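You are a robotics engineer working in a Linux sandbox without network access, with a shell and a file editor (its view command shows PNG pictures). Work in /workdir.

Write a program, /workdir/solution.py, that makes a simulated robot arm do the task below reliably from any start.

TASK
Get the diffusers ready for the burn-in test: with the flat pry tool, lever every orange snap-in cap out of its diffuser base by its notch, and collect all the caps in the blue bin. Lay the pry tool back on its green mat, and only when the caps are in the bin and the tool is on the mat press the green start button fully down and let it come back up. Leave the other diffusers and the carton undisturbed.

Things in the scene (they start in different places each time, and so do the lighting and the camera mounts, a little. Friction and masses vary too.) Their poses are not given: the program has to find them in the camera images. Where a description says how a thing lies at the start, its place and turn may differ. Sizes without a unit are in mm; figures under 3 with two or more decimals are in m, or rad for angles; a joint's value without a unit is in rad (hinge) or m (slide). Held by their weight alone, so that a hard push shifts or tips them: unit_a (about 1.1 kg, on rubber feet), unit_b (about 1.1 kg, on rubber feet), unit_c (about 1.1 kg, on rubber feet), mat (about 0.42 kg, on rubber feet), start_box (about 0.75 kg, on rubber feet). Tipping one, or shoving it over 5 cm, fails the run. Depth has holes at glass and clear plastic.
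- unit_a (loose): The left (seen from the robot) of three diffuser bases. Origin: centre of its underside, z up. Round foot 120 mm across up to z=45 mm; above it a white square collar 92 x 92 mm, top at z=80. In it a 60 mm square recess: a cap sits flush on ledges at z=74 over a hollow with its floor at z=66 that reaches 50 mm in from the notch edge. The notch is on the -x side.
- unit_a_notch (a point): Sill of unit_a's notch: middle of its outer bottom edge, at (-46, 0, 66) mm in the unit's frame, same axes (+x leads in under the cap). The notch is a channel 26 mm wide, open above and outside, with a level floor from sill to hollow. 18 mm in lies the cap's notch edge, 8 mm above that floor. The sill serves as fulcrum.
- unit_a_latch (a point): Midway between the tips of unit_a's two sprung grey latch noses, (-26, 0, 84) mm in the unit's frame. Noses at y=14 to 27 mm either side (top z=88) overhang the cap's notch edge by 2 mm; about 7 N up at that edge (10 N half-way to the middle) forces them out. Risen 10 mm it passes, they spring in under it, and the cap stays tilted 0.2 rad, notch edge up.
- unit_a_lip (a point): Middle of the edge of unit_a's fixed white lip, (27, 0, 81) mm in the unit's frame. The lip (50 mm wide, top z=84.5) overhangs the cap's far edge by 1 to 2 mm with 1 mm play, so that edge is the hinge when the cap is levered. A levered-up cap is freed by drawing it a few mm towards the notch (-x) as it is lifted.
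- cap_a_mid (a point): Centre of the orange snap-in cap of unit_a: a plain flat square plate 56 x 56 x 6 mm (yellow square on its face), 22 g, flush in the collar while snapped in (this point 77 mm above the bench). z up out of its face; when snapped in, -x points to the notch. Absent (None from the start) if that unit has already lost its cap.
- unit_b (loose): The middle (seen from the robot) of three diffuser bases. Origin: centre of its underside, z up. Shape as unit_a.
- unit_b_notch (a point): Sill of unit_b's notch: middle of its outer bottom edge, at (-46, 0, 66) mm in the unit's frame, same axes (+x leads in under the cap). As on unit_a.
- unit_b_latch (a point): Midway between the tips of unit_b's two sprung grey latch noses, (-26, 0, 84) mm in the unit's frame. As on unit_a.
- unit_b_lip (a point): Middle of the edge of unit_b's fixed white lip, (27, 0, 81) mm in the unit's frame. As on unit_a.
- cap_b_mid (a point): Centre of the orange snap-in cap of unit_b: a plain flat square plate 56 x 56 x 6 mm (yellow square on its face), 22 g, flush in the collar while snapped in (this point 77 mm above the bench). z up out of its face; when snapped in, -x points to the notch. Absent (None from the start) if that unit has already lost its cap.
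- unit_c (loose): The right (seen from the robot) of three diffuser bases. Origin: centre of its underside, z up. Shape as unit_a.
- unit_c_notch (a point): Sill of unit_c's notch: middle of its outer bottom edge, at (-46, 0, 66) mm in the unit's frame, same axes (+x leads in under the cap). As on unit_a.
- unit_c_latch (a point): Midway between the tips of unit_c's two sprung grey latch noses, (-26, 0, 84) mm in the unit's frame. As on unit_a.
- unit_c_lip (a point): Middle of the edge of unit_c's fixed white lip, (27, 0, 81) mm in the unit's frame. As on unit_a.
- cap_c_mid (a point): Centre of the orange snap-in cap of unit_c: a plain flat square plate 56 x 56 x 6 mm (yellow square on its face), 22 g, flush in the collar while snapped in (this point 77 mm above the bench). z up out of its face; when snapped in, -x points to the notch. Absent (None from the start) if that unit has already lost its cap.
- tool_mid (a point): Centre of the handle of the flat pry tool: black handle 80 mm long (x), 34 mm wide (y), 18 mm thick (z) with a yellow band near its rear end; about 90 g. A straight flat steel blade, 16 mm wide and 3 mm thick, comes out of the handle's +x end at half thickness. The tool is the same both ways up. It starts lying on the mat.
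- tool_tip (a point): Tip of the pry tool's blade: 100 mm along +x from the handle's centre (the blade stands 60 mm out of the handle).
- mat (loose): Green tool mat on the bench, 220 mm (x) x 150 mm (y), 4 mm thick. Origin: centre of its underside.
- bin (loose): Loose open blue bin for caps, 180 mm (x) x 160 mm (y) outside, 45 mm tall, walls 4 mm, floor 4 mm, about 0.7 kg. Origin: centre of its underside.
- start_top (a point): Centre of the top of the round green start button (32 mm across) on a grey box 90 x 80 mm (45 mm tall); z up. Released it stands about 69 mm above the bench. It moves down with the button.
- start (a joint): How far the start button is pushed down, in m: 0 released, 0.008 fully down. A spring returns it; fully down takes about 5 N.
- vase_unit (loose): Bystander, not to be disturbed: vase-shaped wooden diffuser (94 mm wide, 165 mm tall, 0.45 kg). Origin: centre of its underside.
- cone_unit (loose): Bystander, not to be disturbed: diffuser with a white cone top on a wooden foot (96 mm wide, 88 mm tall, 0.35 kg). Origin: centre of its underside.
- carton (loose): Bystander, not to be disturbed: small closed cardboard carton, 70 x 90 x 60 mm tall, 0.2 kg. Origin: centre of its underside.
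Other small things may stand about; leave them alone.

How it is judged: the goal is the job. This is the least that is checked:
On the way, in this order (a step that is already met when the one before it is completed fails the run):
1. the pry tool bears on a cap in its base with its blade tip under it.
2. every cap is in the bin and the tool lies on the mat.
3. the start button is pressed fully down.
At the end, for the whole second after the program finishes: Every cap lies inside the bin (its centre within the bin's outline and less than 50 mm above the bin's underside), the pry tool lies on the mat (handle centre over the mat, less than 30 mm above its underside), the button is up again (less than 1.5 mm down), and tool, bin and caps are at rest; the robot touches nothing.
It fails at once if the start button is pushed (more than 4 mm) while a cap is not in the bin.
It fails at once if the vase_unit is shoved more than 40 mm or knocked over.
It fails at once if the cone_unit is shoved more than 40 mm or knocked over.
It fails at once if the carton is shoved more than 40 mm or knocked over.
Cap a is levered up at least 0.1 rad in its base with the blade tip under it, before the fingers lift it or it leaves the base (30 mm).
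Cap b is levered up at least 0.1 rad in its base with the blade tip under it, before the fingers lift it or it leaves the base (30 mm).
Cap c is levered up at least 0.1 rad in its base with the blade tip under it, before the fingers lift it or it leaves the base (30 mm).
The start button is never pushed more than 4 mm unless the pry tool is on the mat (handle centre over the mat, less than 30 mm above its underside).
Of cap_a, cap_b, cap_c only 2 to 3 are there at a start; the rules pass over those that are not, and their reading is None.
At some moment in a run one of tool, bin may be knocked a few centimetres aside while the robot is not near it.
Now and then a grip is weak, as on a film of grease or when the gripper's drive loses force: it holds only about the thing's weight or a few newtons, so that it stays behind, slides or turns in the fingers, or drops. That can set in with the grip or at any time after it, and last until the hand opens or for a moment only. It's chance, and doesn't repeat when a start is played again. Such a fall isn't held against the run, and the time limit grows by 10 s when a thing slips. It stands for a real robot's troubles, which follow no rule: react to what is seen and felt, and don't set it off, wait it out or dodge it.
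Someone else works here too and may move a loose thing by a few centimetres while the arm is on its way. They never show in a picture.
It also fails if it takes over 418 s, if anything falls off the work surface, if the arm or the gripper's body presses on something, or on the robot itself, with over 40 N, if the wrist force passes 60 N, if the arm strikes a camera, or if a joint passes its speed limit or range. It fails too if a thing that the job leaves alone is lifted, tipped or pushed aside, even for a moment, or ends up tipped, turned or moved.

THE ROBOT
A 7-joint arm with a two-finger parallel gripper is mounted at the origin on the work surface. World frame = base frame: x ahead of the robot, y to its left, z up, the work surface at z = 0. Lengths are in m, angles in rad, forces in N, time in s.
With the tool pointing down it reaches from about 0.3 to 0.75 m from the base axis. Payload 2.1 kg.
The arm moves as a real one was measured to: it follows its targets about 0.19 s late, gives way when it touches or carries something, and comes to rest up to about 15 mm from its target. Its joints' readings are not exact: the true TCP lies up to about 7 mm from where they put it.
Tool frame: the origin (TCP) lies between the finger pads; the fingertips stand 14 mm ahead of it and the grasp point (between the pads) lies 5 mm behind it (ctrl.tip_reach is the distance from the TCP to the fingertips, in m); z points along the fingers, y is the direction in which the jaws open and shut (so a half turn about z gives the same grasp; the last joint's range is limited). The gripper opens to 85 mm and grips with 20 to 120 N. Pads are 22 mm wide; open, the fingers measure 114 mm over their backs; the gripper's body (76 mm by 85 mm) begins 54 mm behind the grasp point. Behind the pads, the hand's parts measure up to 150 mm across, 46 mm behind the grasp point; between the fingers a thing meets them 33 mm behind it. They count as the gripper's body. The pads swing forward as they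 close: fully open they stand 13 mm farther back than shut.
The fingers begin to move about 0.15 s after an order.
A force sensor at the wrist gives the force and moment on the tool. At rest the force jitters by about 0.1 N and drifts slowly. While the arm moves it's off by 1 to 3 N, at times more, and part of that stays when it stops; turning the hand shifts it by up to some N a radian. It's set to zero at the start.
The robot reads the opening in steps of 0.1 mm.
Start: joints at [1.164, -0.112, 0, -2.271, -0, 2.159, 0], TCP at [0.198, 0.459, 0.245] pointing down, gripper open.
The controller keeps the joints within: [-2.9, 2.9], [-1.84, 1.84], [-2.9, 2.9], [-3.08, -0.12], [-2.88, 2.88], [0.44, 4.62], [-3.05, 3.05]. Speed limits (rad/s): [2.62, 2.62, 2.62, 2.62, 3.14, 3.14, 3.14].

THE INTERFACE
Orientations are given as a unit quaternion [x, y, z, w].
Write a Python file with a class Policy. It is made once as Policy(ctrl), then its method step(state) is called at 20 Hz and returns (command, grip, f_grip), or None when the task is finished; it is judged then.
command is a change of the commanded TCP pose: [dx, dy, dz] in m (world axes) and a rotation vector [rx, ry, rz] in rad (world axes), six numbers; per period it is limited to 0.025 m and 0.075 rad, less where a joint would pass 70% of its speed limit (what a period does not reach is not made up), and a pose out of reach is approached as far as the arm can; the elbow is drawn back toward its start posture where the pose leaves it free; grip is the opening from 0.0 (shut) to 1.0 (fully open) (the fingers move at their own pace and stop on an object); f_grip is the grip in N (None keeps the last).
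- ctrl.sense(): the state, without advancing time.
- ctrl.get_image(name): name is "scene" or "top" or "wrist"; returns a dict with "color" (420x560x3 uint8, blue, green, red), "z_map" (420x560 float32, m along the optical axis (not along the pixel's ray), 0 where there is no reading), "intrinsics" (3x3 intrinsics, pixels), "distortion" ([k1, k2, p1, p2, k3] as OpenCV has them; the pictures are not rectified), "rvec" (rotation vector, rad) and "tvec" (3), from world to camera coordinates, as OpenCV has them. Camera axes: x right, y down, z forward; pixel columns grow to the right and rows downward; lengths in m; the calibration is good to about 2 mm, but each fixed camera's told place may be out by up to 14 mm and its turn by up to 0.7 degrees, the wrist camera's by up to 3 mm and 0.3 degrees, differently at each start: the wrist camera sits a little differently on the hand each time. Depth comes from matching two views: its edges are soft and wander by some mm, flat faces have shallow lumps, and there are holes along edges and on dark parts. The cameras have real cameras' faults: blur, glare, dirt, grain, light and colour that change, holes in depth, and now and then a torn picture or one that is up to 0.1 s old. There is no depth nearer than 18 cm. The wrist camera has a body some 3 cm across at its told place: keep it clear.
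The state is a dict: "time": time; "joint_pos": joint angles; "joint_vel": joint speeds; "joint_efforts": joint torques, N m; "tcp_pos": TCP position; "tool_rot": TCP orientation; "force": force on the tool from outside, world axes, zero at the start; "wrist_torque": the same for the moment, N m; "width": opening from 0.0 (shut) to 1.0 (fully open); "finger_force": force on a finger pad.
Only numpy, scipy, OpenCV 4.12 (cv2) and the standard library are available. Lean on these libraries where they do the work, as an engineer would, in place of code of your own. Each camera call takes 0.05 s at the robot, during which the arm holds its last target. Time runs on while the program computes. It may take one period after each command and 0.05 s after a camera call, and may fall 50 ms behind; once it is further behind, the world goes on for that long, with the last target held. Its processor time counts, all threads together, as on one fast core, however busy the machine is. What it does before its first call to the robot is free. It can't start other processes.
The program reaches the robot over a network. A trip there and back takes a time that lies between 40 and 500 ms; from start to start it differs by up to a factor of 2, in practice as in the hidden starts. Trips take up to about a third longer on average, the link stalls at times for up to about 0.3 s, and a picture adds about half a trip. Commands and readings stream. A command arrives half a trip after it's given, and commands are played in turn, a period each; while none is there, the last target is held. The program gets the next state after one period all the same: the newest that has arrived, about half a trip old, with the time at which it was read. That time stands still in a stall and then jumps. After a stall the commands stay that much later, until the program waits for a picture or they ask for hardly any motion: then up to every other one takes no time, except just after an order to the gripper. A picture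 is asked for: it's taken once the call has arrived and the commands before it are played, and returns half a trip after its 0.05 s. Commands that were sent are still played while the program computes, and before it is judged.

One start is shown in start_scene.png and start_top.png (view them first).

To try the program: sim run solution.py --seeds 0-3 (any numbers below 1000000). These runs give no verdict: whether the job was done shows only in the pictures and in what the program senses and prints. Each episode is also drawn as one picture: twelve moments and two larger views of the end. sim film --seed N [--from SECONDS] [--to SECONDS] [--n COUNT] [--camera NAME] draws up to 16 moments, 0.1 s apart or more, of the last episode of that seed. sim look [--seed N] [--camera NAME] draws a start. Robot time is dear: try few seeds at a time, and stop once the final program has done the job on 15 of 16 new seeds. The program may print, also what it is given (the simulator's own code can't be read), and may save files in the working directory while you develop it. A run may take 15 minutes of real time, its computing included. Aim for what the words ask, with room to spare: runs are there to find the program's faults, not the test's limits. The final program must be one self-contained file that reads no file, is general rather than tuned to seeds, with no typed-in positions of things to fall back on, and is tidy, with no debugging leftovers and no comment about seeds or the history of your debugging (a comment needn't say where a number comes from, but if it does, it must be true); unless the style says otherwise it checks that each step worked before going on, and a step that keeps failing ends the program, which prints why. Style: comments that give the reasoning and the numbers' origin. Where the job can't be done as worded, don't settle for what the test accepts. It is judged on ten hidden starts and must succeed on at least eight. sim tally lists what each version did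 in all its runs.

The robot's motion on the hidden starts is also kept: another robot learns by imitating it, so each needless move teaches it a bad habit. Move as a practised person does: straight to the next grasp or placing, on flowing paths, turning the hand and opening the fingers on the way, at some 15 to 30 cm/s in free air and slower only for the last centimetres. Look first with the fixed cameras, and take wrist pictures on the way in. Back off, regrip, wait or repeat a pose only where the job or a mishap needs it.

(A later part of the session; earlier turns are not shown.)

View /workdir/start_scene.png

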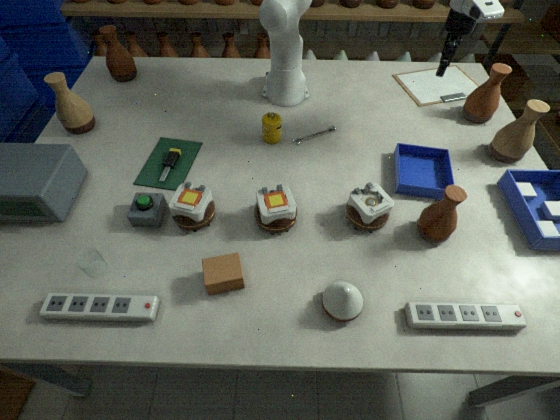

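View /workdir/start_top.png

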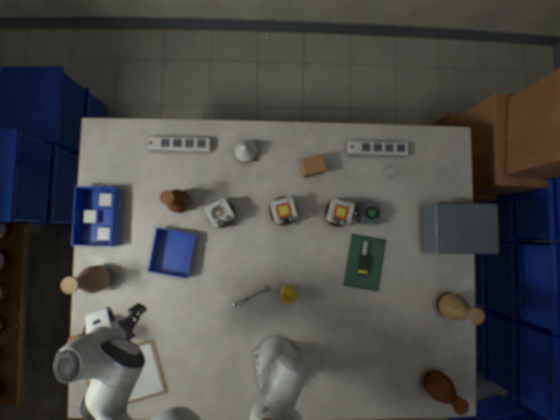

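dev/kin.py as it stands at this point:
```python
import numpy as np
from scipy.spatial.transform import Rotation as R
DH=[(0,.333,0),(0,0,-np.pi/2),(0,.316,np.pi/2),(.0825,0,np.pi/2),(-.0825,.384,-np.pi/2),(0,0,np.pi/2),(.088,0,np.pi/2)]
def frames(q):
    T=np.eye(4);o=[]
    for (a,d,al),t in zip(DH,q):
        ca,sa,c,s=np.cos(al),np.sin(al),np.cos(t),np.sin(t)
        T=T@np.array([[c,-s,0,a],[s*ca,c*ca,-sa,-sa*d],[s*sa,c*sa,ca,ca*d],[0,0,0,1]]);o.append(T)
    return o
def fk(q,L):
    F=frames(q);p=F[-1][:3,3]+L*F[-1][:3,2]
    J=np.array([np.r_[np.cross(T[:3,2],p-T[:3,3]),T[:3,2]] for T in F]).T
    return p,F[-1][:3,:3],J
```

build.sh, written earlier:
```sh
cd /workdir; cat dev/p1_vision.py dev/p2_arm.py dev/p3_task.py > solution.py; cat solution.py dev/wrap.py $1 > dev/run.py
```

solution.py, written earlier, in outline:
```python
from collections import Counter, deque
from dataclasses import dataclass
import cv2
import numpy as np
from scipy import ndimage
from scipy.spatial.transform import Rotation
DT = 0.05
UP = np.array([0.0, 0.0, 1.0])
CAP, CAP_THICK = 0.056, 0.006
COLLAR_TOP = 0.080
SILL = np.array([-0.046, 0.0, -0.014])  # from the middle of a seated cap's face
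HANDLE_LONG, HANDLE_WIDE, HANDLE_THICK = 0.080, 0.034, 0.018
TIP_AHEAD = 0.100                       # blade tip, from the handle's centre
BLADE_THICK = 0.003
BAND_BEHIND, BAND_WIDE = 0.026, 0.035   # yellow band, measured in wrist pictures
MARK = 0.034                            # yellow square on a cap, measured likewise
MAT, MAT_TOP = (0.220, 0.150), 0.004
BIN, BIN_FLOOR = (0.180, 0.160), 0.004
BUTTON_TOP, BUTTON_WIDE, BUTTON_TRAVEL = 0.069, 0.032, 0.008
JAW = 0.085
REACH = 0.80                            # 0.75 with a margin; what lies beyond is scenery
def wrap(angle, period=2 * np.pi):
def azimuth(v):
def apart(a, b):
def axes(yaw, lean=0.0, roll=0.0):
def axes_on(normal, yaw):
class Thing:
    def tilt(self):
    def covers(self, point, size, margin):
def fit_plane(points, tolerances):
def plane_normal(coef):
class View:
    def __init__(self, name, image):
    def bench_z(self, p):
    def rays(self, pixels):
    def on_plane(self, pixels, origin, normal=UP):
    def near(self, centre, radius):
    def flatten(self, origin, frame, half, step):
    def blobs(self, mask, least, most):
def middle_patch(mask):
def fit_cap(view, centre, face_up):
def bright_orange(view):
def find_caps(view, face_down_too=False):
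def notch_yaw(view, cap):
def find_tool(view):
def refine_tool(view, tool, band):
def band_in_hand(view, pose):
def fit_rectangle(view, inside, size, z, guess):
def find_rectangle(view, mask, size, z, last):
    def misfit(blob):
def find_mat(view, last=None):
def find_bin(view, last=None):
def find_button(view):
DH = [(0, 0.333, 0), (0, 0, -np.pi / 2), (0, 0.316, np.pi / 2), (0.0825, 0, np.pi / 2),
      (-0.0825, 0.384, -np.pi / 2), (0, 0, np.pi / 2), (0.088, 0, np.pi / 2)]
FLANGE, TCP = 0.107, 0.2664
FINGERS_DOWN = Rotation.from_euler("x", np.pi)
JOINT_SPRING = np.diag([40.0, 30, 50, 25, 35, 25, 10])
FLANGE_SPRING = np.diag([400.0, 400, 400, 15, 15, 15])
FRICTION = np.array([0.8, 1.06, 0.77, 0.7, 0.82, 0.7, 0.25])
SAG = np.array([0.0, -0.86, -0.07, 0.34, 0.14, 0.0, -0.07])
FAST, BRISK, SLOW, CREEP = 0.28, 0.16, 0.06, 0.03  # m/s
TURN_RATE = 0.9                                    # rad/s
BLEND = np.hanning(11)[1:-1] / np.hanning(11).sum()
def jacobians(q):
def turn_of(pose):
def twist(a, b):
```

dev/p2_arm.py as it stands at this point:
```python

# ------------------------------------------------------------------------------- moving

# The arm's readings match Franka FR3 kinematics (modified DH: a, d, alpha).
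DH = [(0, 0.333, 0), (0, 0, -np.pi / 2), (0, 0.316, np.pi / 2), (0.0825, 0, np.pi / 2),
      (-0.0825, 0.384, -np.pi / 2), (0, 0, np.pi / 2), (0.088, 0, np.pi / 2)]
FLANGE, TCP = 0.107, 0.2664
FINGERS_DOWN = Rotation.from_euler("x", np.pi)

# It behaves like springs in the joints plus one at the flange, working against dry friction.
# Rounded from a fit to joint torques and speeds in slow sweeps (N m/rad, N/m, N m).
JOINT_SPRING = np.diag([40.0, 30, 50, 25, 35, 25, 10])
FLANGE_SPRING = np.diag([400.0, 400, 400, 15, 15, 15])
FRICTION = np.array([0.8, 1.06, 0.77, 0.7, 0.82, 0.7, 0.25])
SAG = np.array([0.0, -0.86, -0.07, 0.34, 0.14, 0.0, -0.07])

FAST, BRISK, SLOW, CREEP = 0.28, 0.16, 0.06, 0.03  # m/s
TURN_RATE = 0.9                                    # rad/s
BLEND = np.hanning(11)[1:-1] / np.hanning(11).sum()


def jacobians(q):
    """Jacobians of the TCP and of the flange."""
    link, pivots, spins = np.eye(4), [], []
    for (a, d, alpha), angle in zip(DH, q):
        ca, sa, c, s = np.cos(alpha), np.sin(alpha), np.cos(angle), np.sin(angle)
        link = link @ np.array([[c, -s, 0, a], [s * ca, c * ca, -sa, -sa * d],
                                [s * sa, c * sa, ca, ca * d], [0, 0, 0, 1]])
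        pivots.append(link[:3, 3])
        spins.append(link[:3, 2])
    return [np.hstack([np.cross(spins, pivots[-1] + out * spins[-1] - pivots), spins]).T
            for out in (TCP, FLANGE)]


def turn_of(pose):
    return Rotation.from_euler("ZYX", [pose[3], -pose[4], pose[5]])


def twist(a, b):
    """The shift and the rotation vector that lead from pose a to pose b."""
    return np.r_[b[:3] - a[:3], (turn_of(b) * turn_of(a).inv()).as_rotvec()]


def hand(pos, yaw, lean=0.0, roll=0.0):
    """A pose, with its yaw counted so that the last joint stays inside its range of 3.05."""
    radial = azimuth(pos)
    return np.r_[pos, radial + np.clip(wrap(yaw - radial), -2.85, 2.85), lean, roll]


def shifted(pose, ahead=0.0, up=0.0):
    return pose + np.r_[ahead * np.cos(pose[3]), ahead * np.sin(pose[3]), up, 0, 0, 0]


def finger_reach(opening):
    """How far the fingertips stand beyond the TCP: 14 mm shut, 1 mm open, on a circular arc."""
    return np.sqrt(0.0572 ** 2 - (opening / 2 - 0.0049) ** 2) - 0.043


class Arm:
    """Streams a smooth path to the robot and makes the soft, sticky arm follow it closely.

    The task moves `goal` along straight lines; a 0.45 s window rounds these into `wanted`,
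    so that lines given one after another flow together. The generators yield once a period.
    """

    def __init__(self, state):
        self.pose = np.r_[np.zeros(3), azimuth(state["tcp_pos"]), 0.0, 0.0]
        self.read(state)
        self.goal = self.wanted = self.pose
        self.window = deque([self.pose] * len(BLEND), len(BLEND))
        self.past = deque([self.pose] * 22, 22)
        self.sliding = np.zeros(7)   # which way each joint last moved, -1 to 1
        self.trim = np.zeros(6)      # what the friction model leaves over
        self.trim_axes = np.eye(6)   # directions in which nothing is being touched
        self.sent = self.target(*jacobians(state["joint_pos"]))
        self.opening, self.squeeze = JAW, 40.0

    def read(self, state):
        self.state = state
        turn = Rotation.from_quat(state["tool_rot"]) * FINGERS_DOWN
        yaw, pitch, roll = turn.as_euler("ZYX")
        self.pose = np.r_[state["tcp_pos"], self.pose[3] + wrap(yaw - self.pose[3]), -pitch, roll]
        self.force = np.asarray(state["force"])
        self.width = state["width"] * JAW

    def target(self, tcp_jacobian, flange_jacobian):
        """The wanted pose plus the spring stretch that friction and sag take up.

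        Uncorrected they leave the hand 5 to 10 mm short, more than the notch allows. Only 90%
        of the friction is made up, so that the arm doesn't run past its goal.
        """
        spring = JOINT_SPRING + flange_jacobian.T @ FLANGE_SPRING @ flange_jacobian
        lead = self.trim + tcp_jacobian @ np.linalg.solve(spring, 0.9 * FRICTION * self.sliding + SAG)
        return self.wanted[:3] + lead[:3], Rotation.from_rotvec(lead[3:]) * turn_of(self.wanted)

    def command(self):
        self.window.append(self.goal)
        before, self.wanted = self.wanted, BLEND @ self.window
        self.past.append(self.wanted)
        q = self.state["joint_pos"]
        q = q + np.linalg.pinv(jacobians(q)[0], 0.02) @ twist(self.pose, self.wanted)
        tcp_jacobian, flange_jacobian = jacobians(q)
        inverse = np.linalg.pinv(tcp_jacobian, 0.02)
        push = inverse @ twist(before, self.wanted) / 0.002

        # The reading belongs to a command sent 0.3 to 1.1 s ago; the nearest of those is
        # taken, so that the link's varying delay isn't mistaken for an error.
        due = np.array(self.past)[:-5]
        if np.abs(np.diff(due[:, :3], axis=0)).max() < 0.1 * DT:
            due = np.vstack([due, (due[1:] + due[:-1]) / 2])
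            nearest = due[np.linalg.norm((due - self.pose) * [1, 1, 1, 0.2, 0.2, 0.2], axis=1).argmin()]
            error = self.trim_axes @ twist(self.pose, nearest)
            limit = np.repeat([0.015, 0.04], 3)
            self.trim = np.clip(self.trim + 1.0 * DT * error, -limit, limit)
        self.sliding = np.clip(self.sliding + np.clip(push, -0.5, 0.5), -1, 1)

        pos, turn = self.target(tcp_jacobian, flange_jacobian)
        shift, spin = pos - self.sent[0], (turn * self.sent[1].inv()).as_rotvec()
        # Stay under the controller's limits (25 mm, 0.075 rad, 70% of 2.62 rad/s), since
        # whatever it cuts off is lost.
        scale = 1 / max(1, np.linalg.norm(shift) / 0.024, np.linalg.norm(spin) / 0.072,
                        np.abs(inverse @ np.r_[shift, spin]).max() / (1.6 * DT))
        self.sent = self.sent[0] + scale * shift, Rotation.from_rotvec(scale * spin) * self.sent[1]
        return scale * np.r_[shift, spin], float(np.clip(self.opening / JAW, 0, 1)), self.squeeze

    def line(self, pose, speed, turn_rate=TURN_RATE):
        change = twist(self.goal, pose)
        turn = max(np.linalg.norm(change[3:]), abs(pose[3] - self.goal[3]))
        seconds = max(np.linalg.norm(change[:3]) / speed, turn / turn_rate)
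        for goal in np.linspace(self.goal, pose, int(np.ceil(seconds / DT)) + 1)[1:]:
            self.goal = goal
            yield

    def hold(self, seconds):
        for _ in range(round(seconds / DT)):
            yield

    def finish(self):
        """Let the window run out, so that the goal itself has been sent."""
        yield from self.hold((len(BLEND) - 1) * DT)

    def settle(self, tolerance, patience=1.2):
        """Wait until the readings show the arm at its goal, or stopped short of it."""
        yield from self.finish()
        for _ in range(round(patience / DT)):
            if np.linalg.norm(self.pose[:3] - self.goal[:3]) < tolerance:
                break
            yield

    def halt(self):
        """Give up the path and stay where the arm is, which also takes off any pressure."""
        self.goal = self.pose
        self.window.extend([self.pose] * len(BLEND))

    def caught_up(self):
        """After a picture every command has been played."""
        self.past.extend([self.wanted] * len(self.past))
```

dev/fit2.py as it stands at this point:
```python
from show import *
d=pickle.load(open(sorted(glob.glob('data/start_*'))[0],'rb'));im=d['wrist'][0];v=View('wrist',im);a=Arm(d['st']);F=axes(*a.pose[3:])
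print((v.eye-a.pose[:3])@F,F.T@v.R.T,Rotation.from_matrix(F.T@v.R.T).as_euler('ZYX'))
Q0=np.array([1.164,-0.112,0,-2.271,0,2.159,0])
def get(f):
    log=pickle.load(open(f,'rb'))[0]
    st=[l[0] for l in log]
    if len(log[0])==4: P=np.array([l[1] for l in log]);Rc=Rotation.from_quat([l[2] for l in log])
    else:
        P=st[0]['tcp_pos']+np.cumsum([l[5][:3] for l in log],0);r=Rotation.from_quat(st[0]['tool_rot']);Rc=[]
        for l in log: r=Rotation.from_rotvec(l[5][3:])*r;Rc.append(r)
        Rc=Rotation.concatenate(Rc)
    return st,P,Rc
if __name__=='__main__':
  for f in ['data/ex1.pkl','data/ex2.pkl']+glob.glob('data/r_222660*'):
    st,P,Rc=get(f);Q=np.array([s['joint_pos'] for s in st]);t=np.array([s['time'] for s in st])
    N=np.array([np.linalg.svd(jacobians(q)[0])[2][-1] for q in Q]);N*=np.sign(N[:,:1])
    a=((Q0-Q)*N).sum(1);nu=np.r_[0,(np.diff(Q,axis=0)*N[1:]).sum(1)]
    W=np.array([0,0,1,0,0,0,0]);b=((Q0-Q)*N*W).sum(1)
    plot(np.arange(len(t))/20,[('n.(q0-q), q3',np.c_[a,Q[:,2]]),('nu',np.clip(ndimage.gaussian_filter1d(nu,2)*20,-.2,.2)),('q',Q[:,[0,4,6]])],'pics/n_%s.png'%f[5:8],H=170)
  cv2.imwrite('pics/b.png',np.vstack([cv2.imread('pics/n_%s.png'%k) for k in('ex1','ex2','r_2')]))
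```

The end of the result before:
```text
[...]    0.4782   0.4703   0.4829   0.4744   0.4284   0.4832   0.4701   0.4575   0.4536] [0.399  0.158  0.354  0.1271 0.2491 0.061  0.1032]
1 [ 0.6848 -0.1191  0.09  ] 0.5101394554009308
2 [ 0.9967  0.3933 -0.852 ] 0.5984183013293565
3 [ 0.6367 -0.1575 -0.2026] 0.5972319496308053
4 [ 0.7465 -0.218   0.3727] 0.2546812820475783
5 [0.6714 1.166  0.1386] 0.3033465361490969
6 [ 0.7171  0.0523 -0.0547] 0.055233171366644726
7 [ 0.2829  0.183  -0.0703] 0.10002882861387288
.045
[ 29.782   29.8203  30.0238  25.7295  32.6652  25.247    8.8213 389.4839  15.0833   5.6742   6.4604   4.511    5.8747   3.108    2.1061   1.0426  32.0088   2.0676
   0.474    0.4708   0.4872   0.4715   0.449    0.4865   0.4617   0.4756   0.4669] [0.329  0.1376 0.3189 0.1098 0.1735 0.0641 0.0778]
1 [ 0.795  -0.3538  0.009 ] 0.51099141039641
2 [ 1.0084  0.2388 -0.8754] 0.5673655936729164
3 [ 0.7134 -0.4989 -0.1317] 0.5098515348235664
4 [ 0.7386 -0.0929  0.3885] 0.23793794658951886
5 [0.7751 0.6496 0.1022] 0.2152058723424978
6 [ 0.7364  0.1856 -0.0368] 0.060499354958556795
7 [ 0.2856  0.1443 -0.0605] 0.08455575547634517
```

```bash
cd /workdir; for k in .048 .055 .05; do echo $k; python3 dev/fit3.py $k | tail -9; done
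```

View /workdir/pics/b.png

```text
.048
[ 27.6814  29.0708  27.4605  25.9669  31.6433  24.946    7.8632 396.1276  16.0821   7.2546   6.4517   6.3279   6.37     2.7219   1.8074   0.8974  29.0574   2.2152
   0.4725   0.4703   0.4877   0.4706   0.4631   0.489    0.4575   0.4858   0.474 ] [0.3299 0.1392 0.3084 0.1211 0.1876 0.0771 0.0795]
1 [ 0.8243 -0.4682 -0.034 ] 0.540486854464817
2 [ 1.0103  0.1971 -0.8862] 0.551967401870546
3 [ 0.7123 -0.5437 -0.1036] 0.4738127255423683
4 [0.7299 0.0089 0.3974] 0.24452033892736086
5 [0.7853 0.7934 0.0737] 0.22832030359454117
6 [ 0.7481  0.2195 -0.0282] 0.07428340730920262
7 [ 0.2773  0.1689 -0.0556] 0.08790449499713343
.055
[ 22.584   27.6794  21.3446  26.7806  26.4091  24.2817   5.7811 401.4053  18.0015   9.3142   6.4121   8.2562   7.1329   1.3976   1.4957   0.5367  24.3863   2.5542
   0.4707   0.4703   0.4824   0.4682   0.4813   0.4909   0.4509   0.5024   0.4809] [0.3601 0.1589 0.3201 0.1676 0.2694 0.1046 0.0983]
1 [ 0.8403 -0.6565 -0.1088] 0.6003729242473494
2 [ 1.017   0.1153 -0.8889] 0.5379593815168153
3 [ 0.6691 -0.1187 -0.0609] 0.4392873033415925
4 [0.7123 0.2592 0.4054] 0.28687960589918626
5 [0.7371 1.2489 0.0152] 0.3215102821432926
6 [ 0.7716  0.0697 -0.016 ] 0.10165315015847219
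7 [ 0.2489  0.2895 -0.051 ] 0.10576762790324754
.05
[ 26.1891  28.6013  25.5186  26.1701  30.5026  24.7664   7.2114 398.7411  16.6671   8.0308   6.4267   7.1293   6.6274   2.4008   1.6832   0.7887  27.5225   2.3116
   0.4717   0.4701   0.4873   0.4698   0.4696   0.4898   0.4552   0.4912   0.4765] [0.3369 0.1439 0.3081 0.1333 0.2111 0.0861 0.0841]
1 [ 0.8356 -0.5379 -0.0595] 0.5604373156724068
2 [ 1.0116  0.1866 -0.889 ] 0.5470041615268167
3 [ 0.7021 -0.4799 -0.0877] 0.4582605782635839
4 [0.7246 0.084  0.4011] 0.25478693945752884
5 [0.781  0.9082 0.0557] 0.25644906484780966
6 [ 0.7553  0.2047 -0.024 ] 0.08304035046963354
7 [ 0.2696  0.1999 -0.0532] 0.09259510112374396
```

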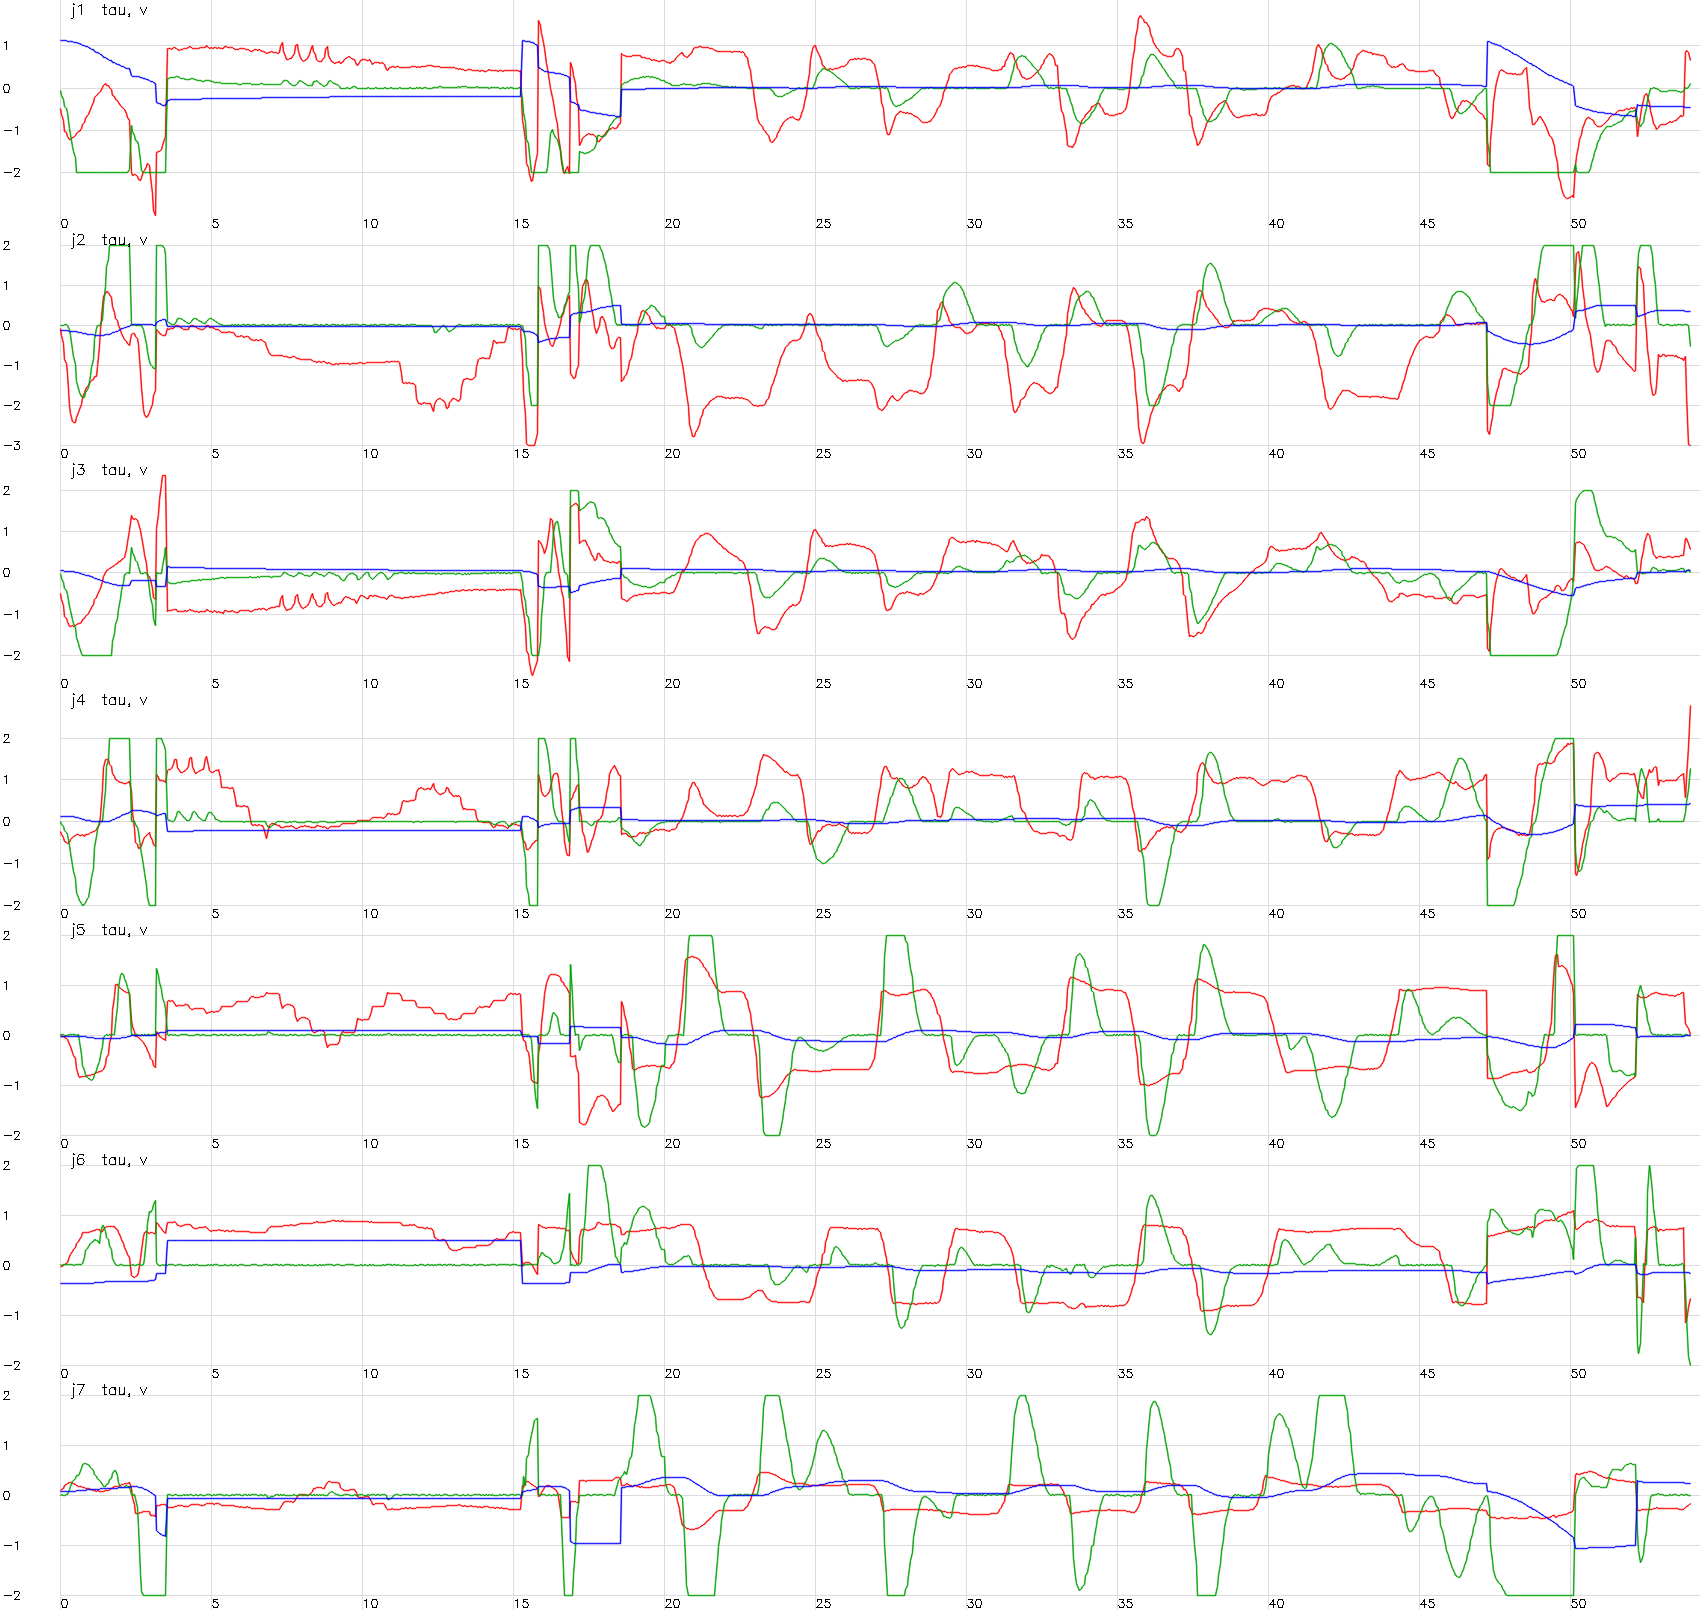

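```bash
cd /workdir; cat > dev/armsim.py <<'E'
from fit2 import *
from kin import fk,frames
import solution as so
MS=[4.97,.647,3.229,3.588,1.226,1.667,.7355+1.3];CM=[(0,0,-.05),(0,-.03,0),(.028,.04,-.067),(-.053,.104,.027),(-.012,.04,-.038),(.06,-.014,-.01),(0,0,.13)];IN=[.01,.02,.025,.025,.02,.004,.008]
def mass(q):
    F=frames(q);Z=np.array([T[:3,2] for T in F]);O=np.array([T[:3,3] for T in F]);M=np.eye(7)*.1
    for i,T in enumerate(F):
        c=T[:3,:3]@CM[i]+T[:3,3];Jv=np.cross(Z,c-O);Jv[i+1:]=0;Jw=Z.copy();Jw[i+1:]=0;M+=MS[i]*Jv@Jv.T+IN[i]*Jw@Jw.T
    return M
KQ=np.diag([40.,30,50,25,35,25,10]);DQ=np.diag([4.,6,5,5,3,2,1]);KX=np.diag([400.]*3+[15]*3);DX=np.diag([37.]*3+[2]*3)
class Sim:
    def __init__(s,q,fs=1.,bias=(0,-.88,-.1,.39,.1,-.03,-.06),k=.047):
        s.q=q.copy();s.v=np.zeros(7);s.qd=q.copy();s.p,s.r,_=fk(q,.2664);s.f=np.array([.85,1.0,.75,.74,.8,.73,.28])*fs;s.b=np.array(bias);s.k=k;s.t=0;s.fr=np.zeros(7);s.old=q.copy()
    def play(s,c):
        s.old=s.qd.copy()
        if c is not None:
            s.p=s.p+c[:3];s.r=cv2.Rodrigues(c[3:])[0]@s.r
            for it in range(2):
                x,Rm,J=fk(s.qd,.2664);Ji=np.linalg.pinv(J);s.qd=s.qd+Ji@np.r_[s.p-x,cv2.Rodrigues(s.r@Rm.T)[0].ravel()]
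                if it==0: s.qd=s.qd+(np.eye(7)-Ji@J)[:,2]*(-s.qd[2])*s.k
        J=fk(s.q,.107)[2];K=KQ+J.T@KX@J;D=DQ+J.T@DX@J;M=mass(s.q);h=.01;A=np.linalg.inv(M+h*D+h*h*K)
        for i in range(5):
            v=A@(M@s.v+h*(K@(s.old+(s.qd-s.old)*(i+1)/5-s.q)-s.b))+h*A@s.fr
            for it in range(12):
                for j in range(7):
                    n=min(max(s.fr[j]-v[j]/(h*A[j,j]),-s.f[j]),s.f[j]);v+=h*A[:,j]*(n-s.fr[j]);s.fr[j]=n
            s.v=v;s.q=s.q+h*v
        s.t+=.05
        x,Rm,_=fk(s.q,.2664)
        return dict(time=s.t,joint_pos=s.q.copy(),joint_vel=s.v.copy(),tcp_pos=x,tool_rot=Rotation.from_matrix(Rm).as_quat(),force=np.zeros(3),width=1)
def errors(W,P):
    err=[]
    for i in range(len(P)):
        due=W[max(0,i-22):max(1,i-4)]; due=np.vstack([due[:-1]*(1-a)+due[1:]*a for a in np.linspace(0,1,9)]) if len(due)>1 else due
        n=due[np.linalg.norm((due-P[i])*[1,1,1,.2,.2,.2],axis=1).argmin()]; e=P[i]-n; err.append(np.r_[e[:3]@axes(n[3])*1000,np.degrees(e[3:])])
    return np.array(err)
def closed(log,pics,ArmC,n,delay=9,**kw):
    sim=Sim(log[0][0]['joint_pos'],**kw);st=sim.play(None);a=ArmC(st);Q=deque([st]*delay);at={p[3] for p in pics};P=[];W=[];T=[]
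    for k in range(n):
        if k in at:
            for _ in range(delay+2): Q.append(sim.play(None));Q.popleft()
            a.caught_up()
        a.read(Q.popleft());a.goal=log[k][1];a.window.extend([a.goal]*len(a.window));c=a.command()[0];Q.append(sim.play(c));P.append(a.pose);W.append(a.wanted);T.append(a.trim[:3]*1000)
    return np.array(W),np.array(P),np.array(T)
if __name__=='__main__':
    log,pics,said=load('222660');n=620
    sim=Sim(log[0][0]['joint_pos']);st=sim.play(None);a=Arm(st);Q=deque([st]*9);at={p[3] for p in pics};P=[]
    for k in range(n):
        if k in at:
            for _ in range(11): Q.append(sim.play(None));Q.popleft()
        a.read(Q.popleft());P.append(a.pose);Q.append(sim.play(log[k][5]))
    W=np.array([l[1] for l in log[:n]]);E0=errors(W,np.array([a.read(l[0]) or a.pose for l in log[:n]]));E1=errors(W,np.array(P))
    plot(np.arange(n)/20,[('xyz ypr'.replace(' ','')[k]+' real/model',np.clip(np.c_[E0[:,k],E1[:,k]],-8,8)) for k in range(6)],'pics/b.png')
E
python3 dev/armsim.py
```

View /workdir/pics/b.png

```text
[-0.0692  0.0164  0.1282] [[ 0.0006  0.9626  0.2708]
 [ 1.     -0.0006  0.    ]
 [ 0.0002  0.2708 -0.9626]] [ 1.5702 -0.0002  2.8674]
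```

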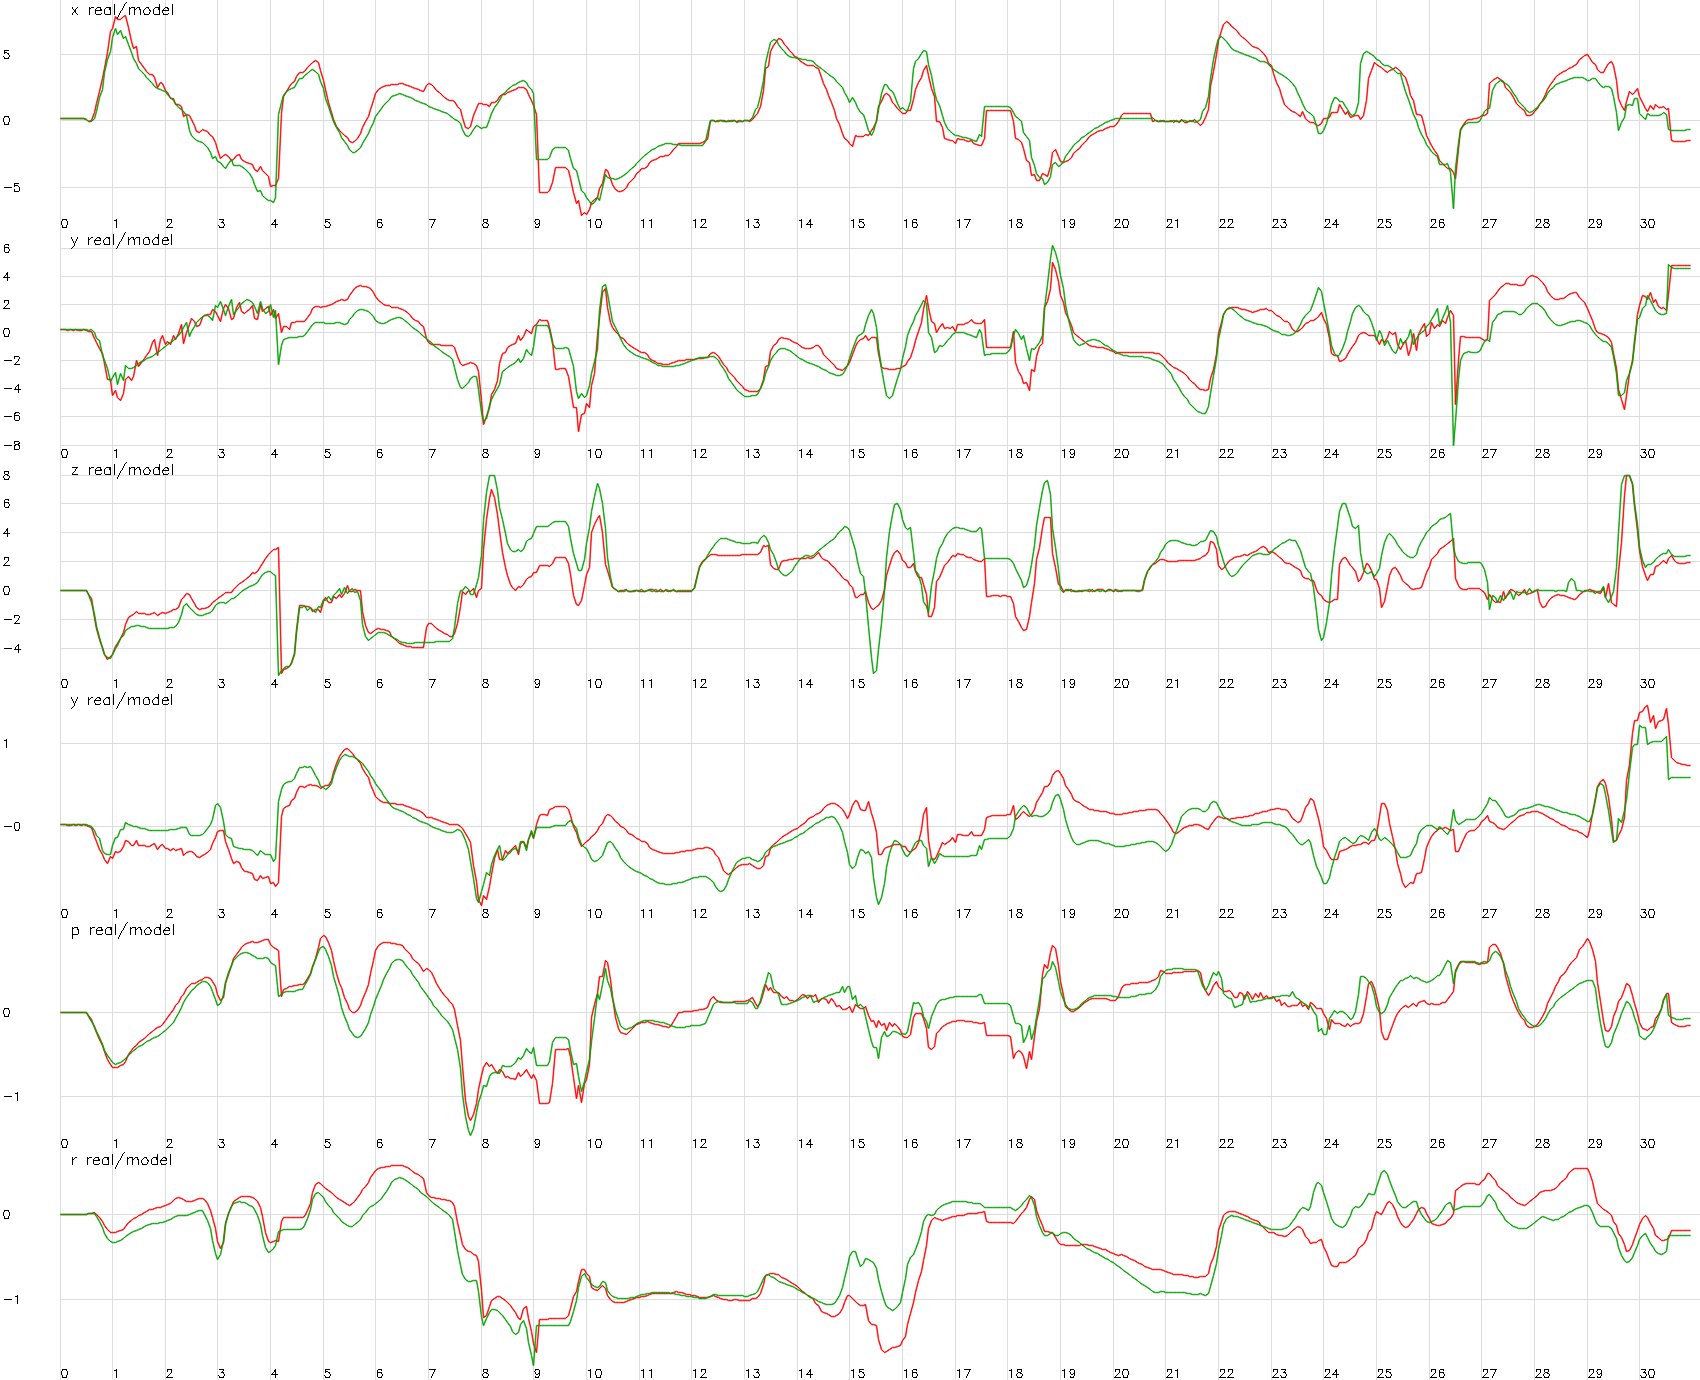

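```bash
cd /workdir; python3 - <<'E'
s=open('dev/p2_arm.py').read()
a=s.index('# It behaves like');b=s.index('FAST, BRISK')
s=s[:a]+'''# It behaves like springs and dampers in the joints and at the flange, working against dry
# friction. Rounded from fits to logged joint torques and speeds (SI units).
JOINT_SPRING, FLANGE_SPRING = np.diag([40, 30, 50, 25, 35, 25, 10]), np.diag([400] * 3 + [15] * 3)
JOINT_DAMPER, FLANGE_DAMPER = np.diag([4, 6, 5, 5, 3, 2, 1]), np.diag([37] * 3 + [2] * 3)
FRICTION = np.array([0.85, 1.0, 0.75, 0.74, 0.8, 0.73, 0.28])
SAG = np.array([0.0, -0.88, -0.1, 0.39, 0.1, -0.03, -0.06])
ELBOW_PULL = 0.047   # share of joint 3's angle that the controller takes back each period
LAG = 0.12           # about the dampers' own lag; only departures from it are made up for

'''+s[b:]
a=s.index('def jacobians');b=s.index('def turn_of')
s=s[:a]+'''def kinematics(q):
    """The hand's position and turn, and the Jacobians of the TCP and of the flange."""
    link, pivots, spins = np.eye(4), [], []
    for (a, d, alpha), angle in zip(DH, q):
        ca, sa, c, s = np.cos(alpha), np.sin(alpha), np.cos(angle), np.sin(angle)
        link = link @ np.array([[c, -s, 0, a], [s * ca, c * ca, -sa, -sa * d],
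                                [s * sa, c * sa, ca, ca * d], [0, 0, 0, 1]])
        pivots.append(link[:3, 3])
        spins.append(link[:3, 2])
    ends = [pivots[-1] + out * spins[-1] for out in (TCP, FLANGE)]
    return (ends[0], Rotation.from_matrix(link[:3, :3]) * FINGERS_DOWN,
            *(np.hstack([np.cross(spins, end - pivots), spins]).T for end in ends))


'''+s[b:]
a=s.index('class Arm:');b=s.index('    def line(self')
s=s[:a]+'''class Stretch:
    """Works out how far ahead of a path the target must be for the arm to be on the path.

    Left alone, friction holds the hand 5 to 10 mm short, which is more than the notch allows,
    and the readings come too late (about 0.5 s) to mend that on the move.
    """

    SWINGS = np.linspace(-1, 1, 161) ** 3 * 0.05

    def __init__(self, q):
        self.q = np.array(q)
        self.sliding = np.zeros(7)  # which way each joint last moved, -1 to 1
        self.slack = np.zeros(7)    # stretch of the springs along the elbow's free swing
        self.inverse = None

    def follow(self, pose):
        """Move the model's joints on to a pose; returns the shift and turn to add to it."""
        pos, turn, tcp, flange = kinematics(self.q)
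        self.inverse = tcp.T @ np.linalg.inv(tcp @ tcp.T + 1e-4 * np.eye(6))
        step = self.inverse @ np.r_[pose[:3] - pos, (turn_of(pose) * turn.inv()).as_rotvec()]
        give = np.linalg.inv(JOINT_SPRING + flange.T @ FLANGE_SPRING @ flange)
        damper = JOINT_DAMPER + flange.T @ FLANGE_DAMPER @ flange

        # The elbow's swing decides which way joints 1 and 3 rub. It settles where the
        # stretch needed equals the stretch that the controller's pull leaves.
        free = np.linalg.svd(tcp)[2][-1]
        slack = free @ self.slack - ELBOW_PULL * free[2] * (self.q[2] + self.slack[2])
        steps = step + self.SWINGS[:, None] * free
        sliding = np.clip(self.sliding + steps / DELTA, -1, 1)
        needed = (ALPHA * FRICTION * sliding + SAG + steps @ damper / DT) @ give
        best = np.abs(needed @ free - (slack - self.SWINGS)).argmin()
        self.q += steps[best]
        self.sliding, self.slack = sliding[best], free * (slack - self.SWINGS[best])
        return tcp @ (needed[best] - LAG * step / DT)

ALPHA,DELTA,GAIN=.95,.001,.7
class Arm:
    """Streams a smooth path to the robot and makes the soft, sticky arm follow it closely.

    The task moves `goal` along straight lines; a 0.45 s window rounds these into `wanted`,
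    so that lines given one after another flow together. The generators yield once a period.
    """

    def __init__(self, state):
        self.pose = np.r_[np.zeros(3), azimuth(state["tcp_pos"]), 0.0, 0.0]
        self.read(state)
        self.goal = self.wanted = self.pose
        self.window = deque([self.pose] * len(BLEND), len(BLEND))
        self.past = deque([self.pose] * 22, 22)
        self.stretch = Stretch(state["joint_pos"])
        self.trim = np.zeros(6)      # what the model leaves over
        self.trim_axes = np.ones(6)  # 0 in the directions in which something is touched
        self.sent = self.pose[:3], turn_of(self.pose)
        self.opening, self.squeeze = JAW, 40.0

    def read(self, state):
        self.state = state
        yaw, pitch, roll = (Rotation.from_quat(state["tool_rot"]) * FINGERS_DOWN).as_euler("ZYX")
        self.pose = np.r_[state["tcp_pos"], self.pose[3] + wrap(yaw - self.pose[3]), -pitch, roll]
        self.force = np.asarray(state["force"])
        self.width = state["width"] * JAW

    def update_trim(self):
        """On slow stretches, integrate the distance between the reading and the path.

        The reading belongs to a command sent 0.3 to 1.1 s ago; the nearest of those is taken,
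        so that the link's varying delay isn't mistaken for an error.
        """
        due = np.array(self.past)[:-5]
        if np.abs(np.diff(due[:, :3], axis=0)).max() < 0.17 * DT:
            due = np.linspace(due[:-1], due[1:], 5).reshape(-1, 6)
            misses = np.linalg.norm((due - self.pose) * [1, 1, 1, 0.2, 0.2, 0.2], axis=1)
            error = self.trim_axes * twist(self.pose, due[misses.argmin()])
            limit = np.repeat([0.012, 0.03], 3)
            self.trim = np.clip(self.trim + GAIN * DT * error, -limit, limit)

    def command(self):
        self.window.append(self.goal)
        self.wanted = BLEND @ self.window
        self.past.append(self.wanted)
        self.update_trim()
        lead = self.stretch.follow(self.wanted) + self.trim
        shift = self.wanted[:3] + lead[:3] - self.sent[0]
        spin = (Rotation.from_rotvec(lead[3:]) * turn_of(self.wanted) * self.sent[1].inv()).as_rotvec()
        # Stay under the controller's limits (25 mm, 0.075 rad, 70% of 2.62 rad/s), since
        # whatever it cuts off is lost.
        scale = 1 / max(1, np.linalg.norm(shift) / 0.024, np.linalg.norm(spin) / 0.072,
                        np.abs(self.stretch.inverse @ np.r_[shift, spin]).max() / (1.6 * DT))
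        self.sent = self.sent[0] + scale * shift, Rotation.from_rotvec(scale * spin) * self.sent[1]
        return scale * np.r_[shift, spin], float(np.clip(self.opening / JAW, 0, 1)), self.squeeze

'''+s[b:]
open('dev/p2_arm.py','w').write(s)
s=open('dev/fit2.py').read()
s=s.replace("print((v.eye","jacobians=lambda q:kinematics(q)[2:]\n#print((v.eye")
open('dev/fit2.py','w').write(s)
s=open('dev/wrap.py').read().replace('a.sliding','a.stretch.sliding');open('dev/wrap.py','w').write(s)
E
sh dev/build.sh; cat > dev/tune.py <<'E'
from armsim import *
log,pics,said=load('222660');n=660
o=[]
for name,al,de,g,lag,kw in [('a',.95,.001,.7,.12,{}),('nogain',.95,.001,0,.12,{}),('lag.16',.95,.001,.7,.16,{}),('lag.08',.95,.001,.7,.08,{}),('d2',.95,.002,.7,.12,{}),('f.8',.95,.001,.7,.12,dict(fs=.8)),('f1.2',.95,.001,.7,.12,dict(fs=1.2)),('bias',.95,.001,.7,.12,dict(bias=(.3,-1.6,.2,.9,0,.1,0),k=.05))]:
    so.ALPHA,so.DELTA,so.GAIN,so.LAG=al,de,g,lag
    W,P,T=closed(log,pics,Arm,n,**kw);E=errors(W,P);sp=np.r_[0,np.linalg.norm(np.diff(P[:,:3],axis=0),axis=1)]*20
    print(name,np.sqrt((E[sp<.07]**2).mean(0)),abs(E[sp<.07]).max(0));o.append((name,np.clip(E[:,:3],-6,6)))
plot(np.arange(n)/20,o,'pics/b.png',H=190)
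E
python3 dev/tune.py
```

View /workdir/pics/b.png

```text
a [0.7614 1.4931 1.2905 0.1877 0.1295 0.1157] [3.9933 6.2108 5.0576 0.5009 0.4902 0.3701]
nogain [0.7117 1.2923 1.2922 0.1611 0.1179 0.107 ] [4.2222 6.452  4.7957 0.4878 0.4491 0.2844]
lag.16 [1.2192 1.5132 1.2701 0.1964 0.1413 0.1485] [4.0644 6.1327 4.503  0.6265 0.4987 0.4243]
lag.08 [0.853  1.5466 1.4638 0.2024 0.1391 0.1014] [3.6441 6.5404 5.9138 0.5415 0.5596 0.4195]
d2 [0.7968 1.5564 1.3339 0.2206 0.1275 0.1039] [4.1245 6.3563 5.1327 0.5429 0.471  0.372 ]
f.8 [0.7528 1.4501 1.634  0.2281 0.1504 0.1386] [4.2437 6.9959 4.2632 0.6159 0.5848 0.392 ]
f1.2 [1.4555 1.6397 1.2006 0.1693 0.2363 0.2113] [3.9807 5.7511 5.4849 0.5239 0.7231 0.4904]
bias [0.7841 1.4625 1.4024 0.1976 0.1435 0.1123] [4.0831 5.7023 5.4271 0.5165 0.4903 0.3323]
```

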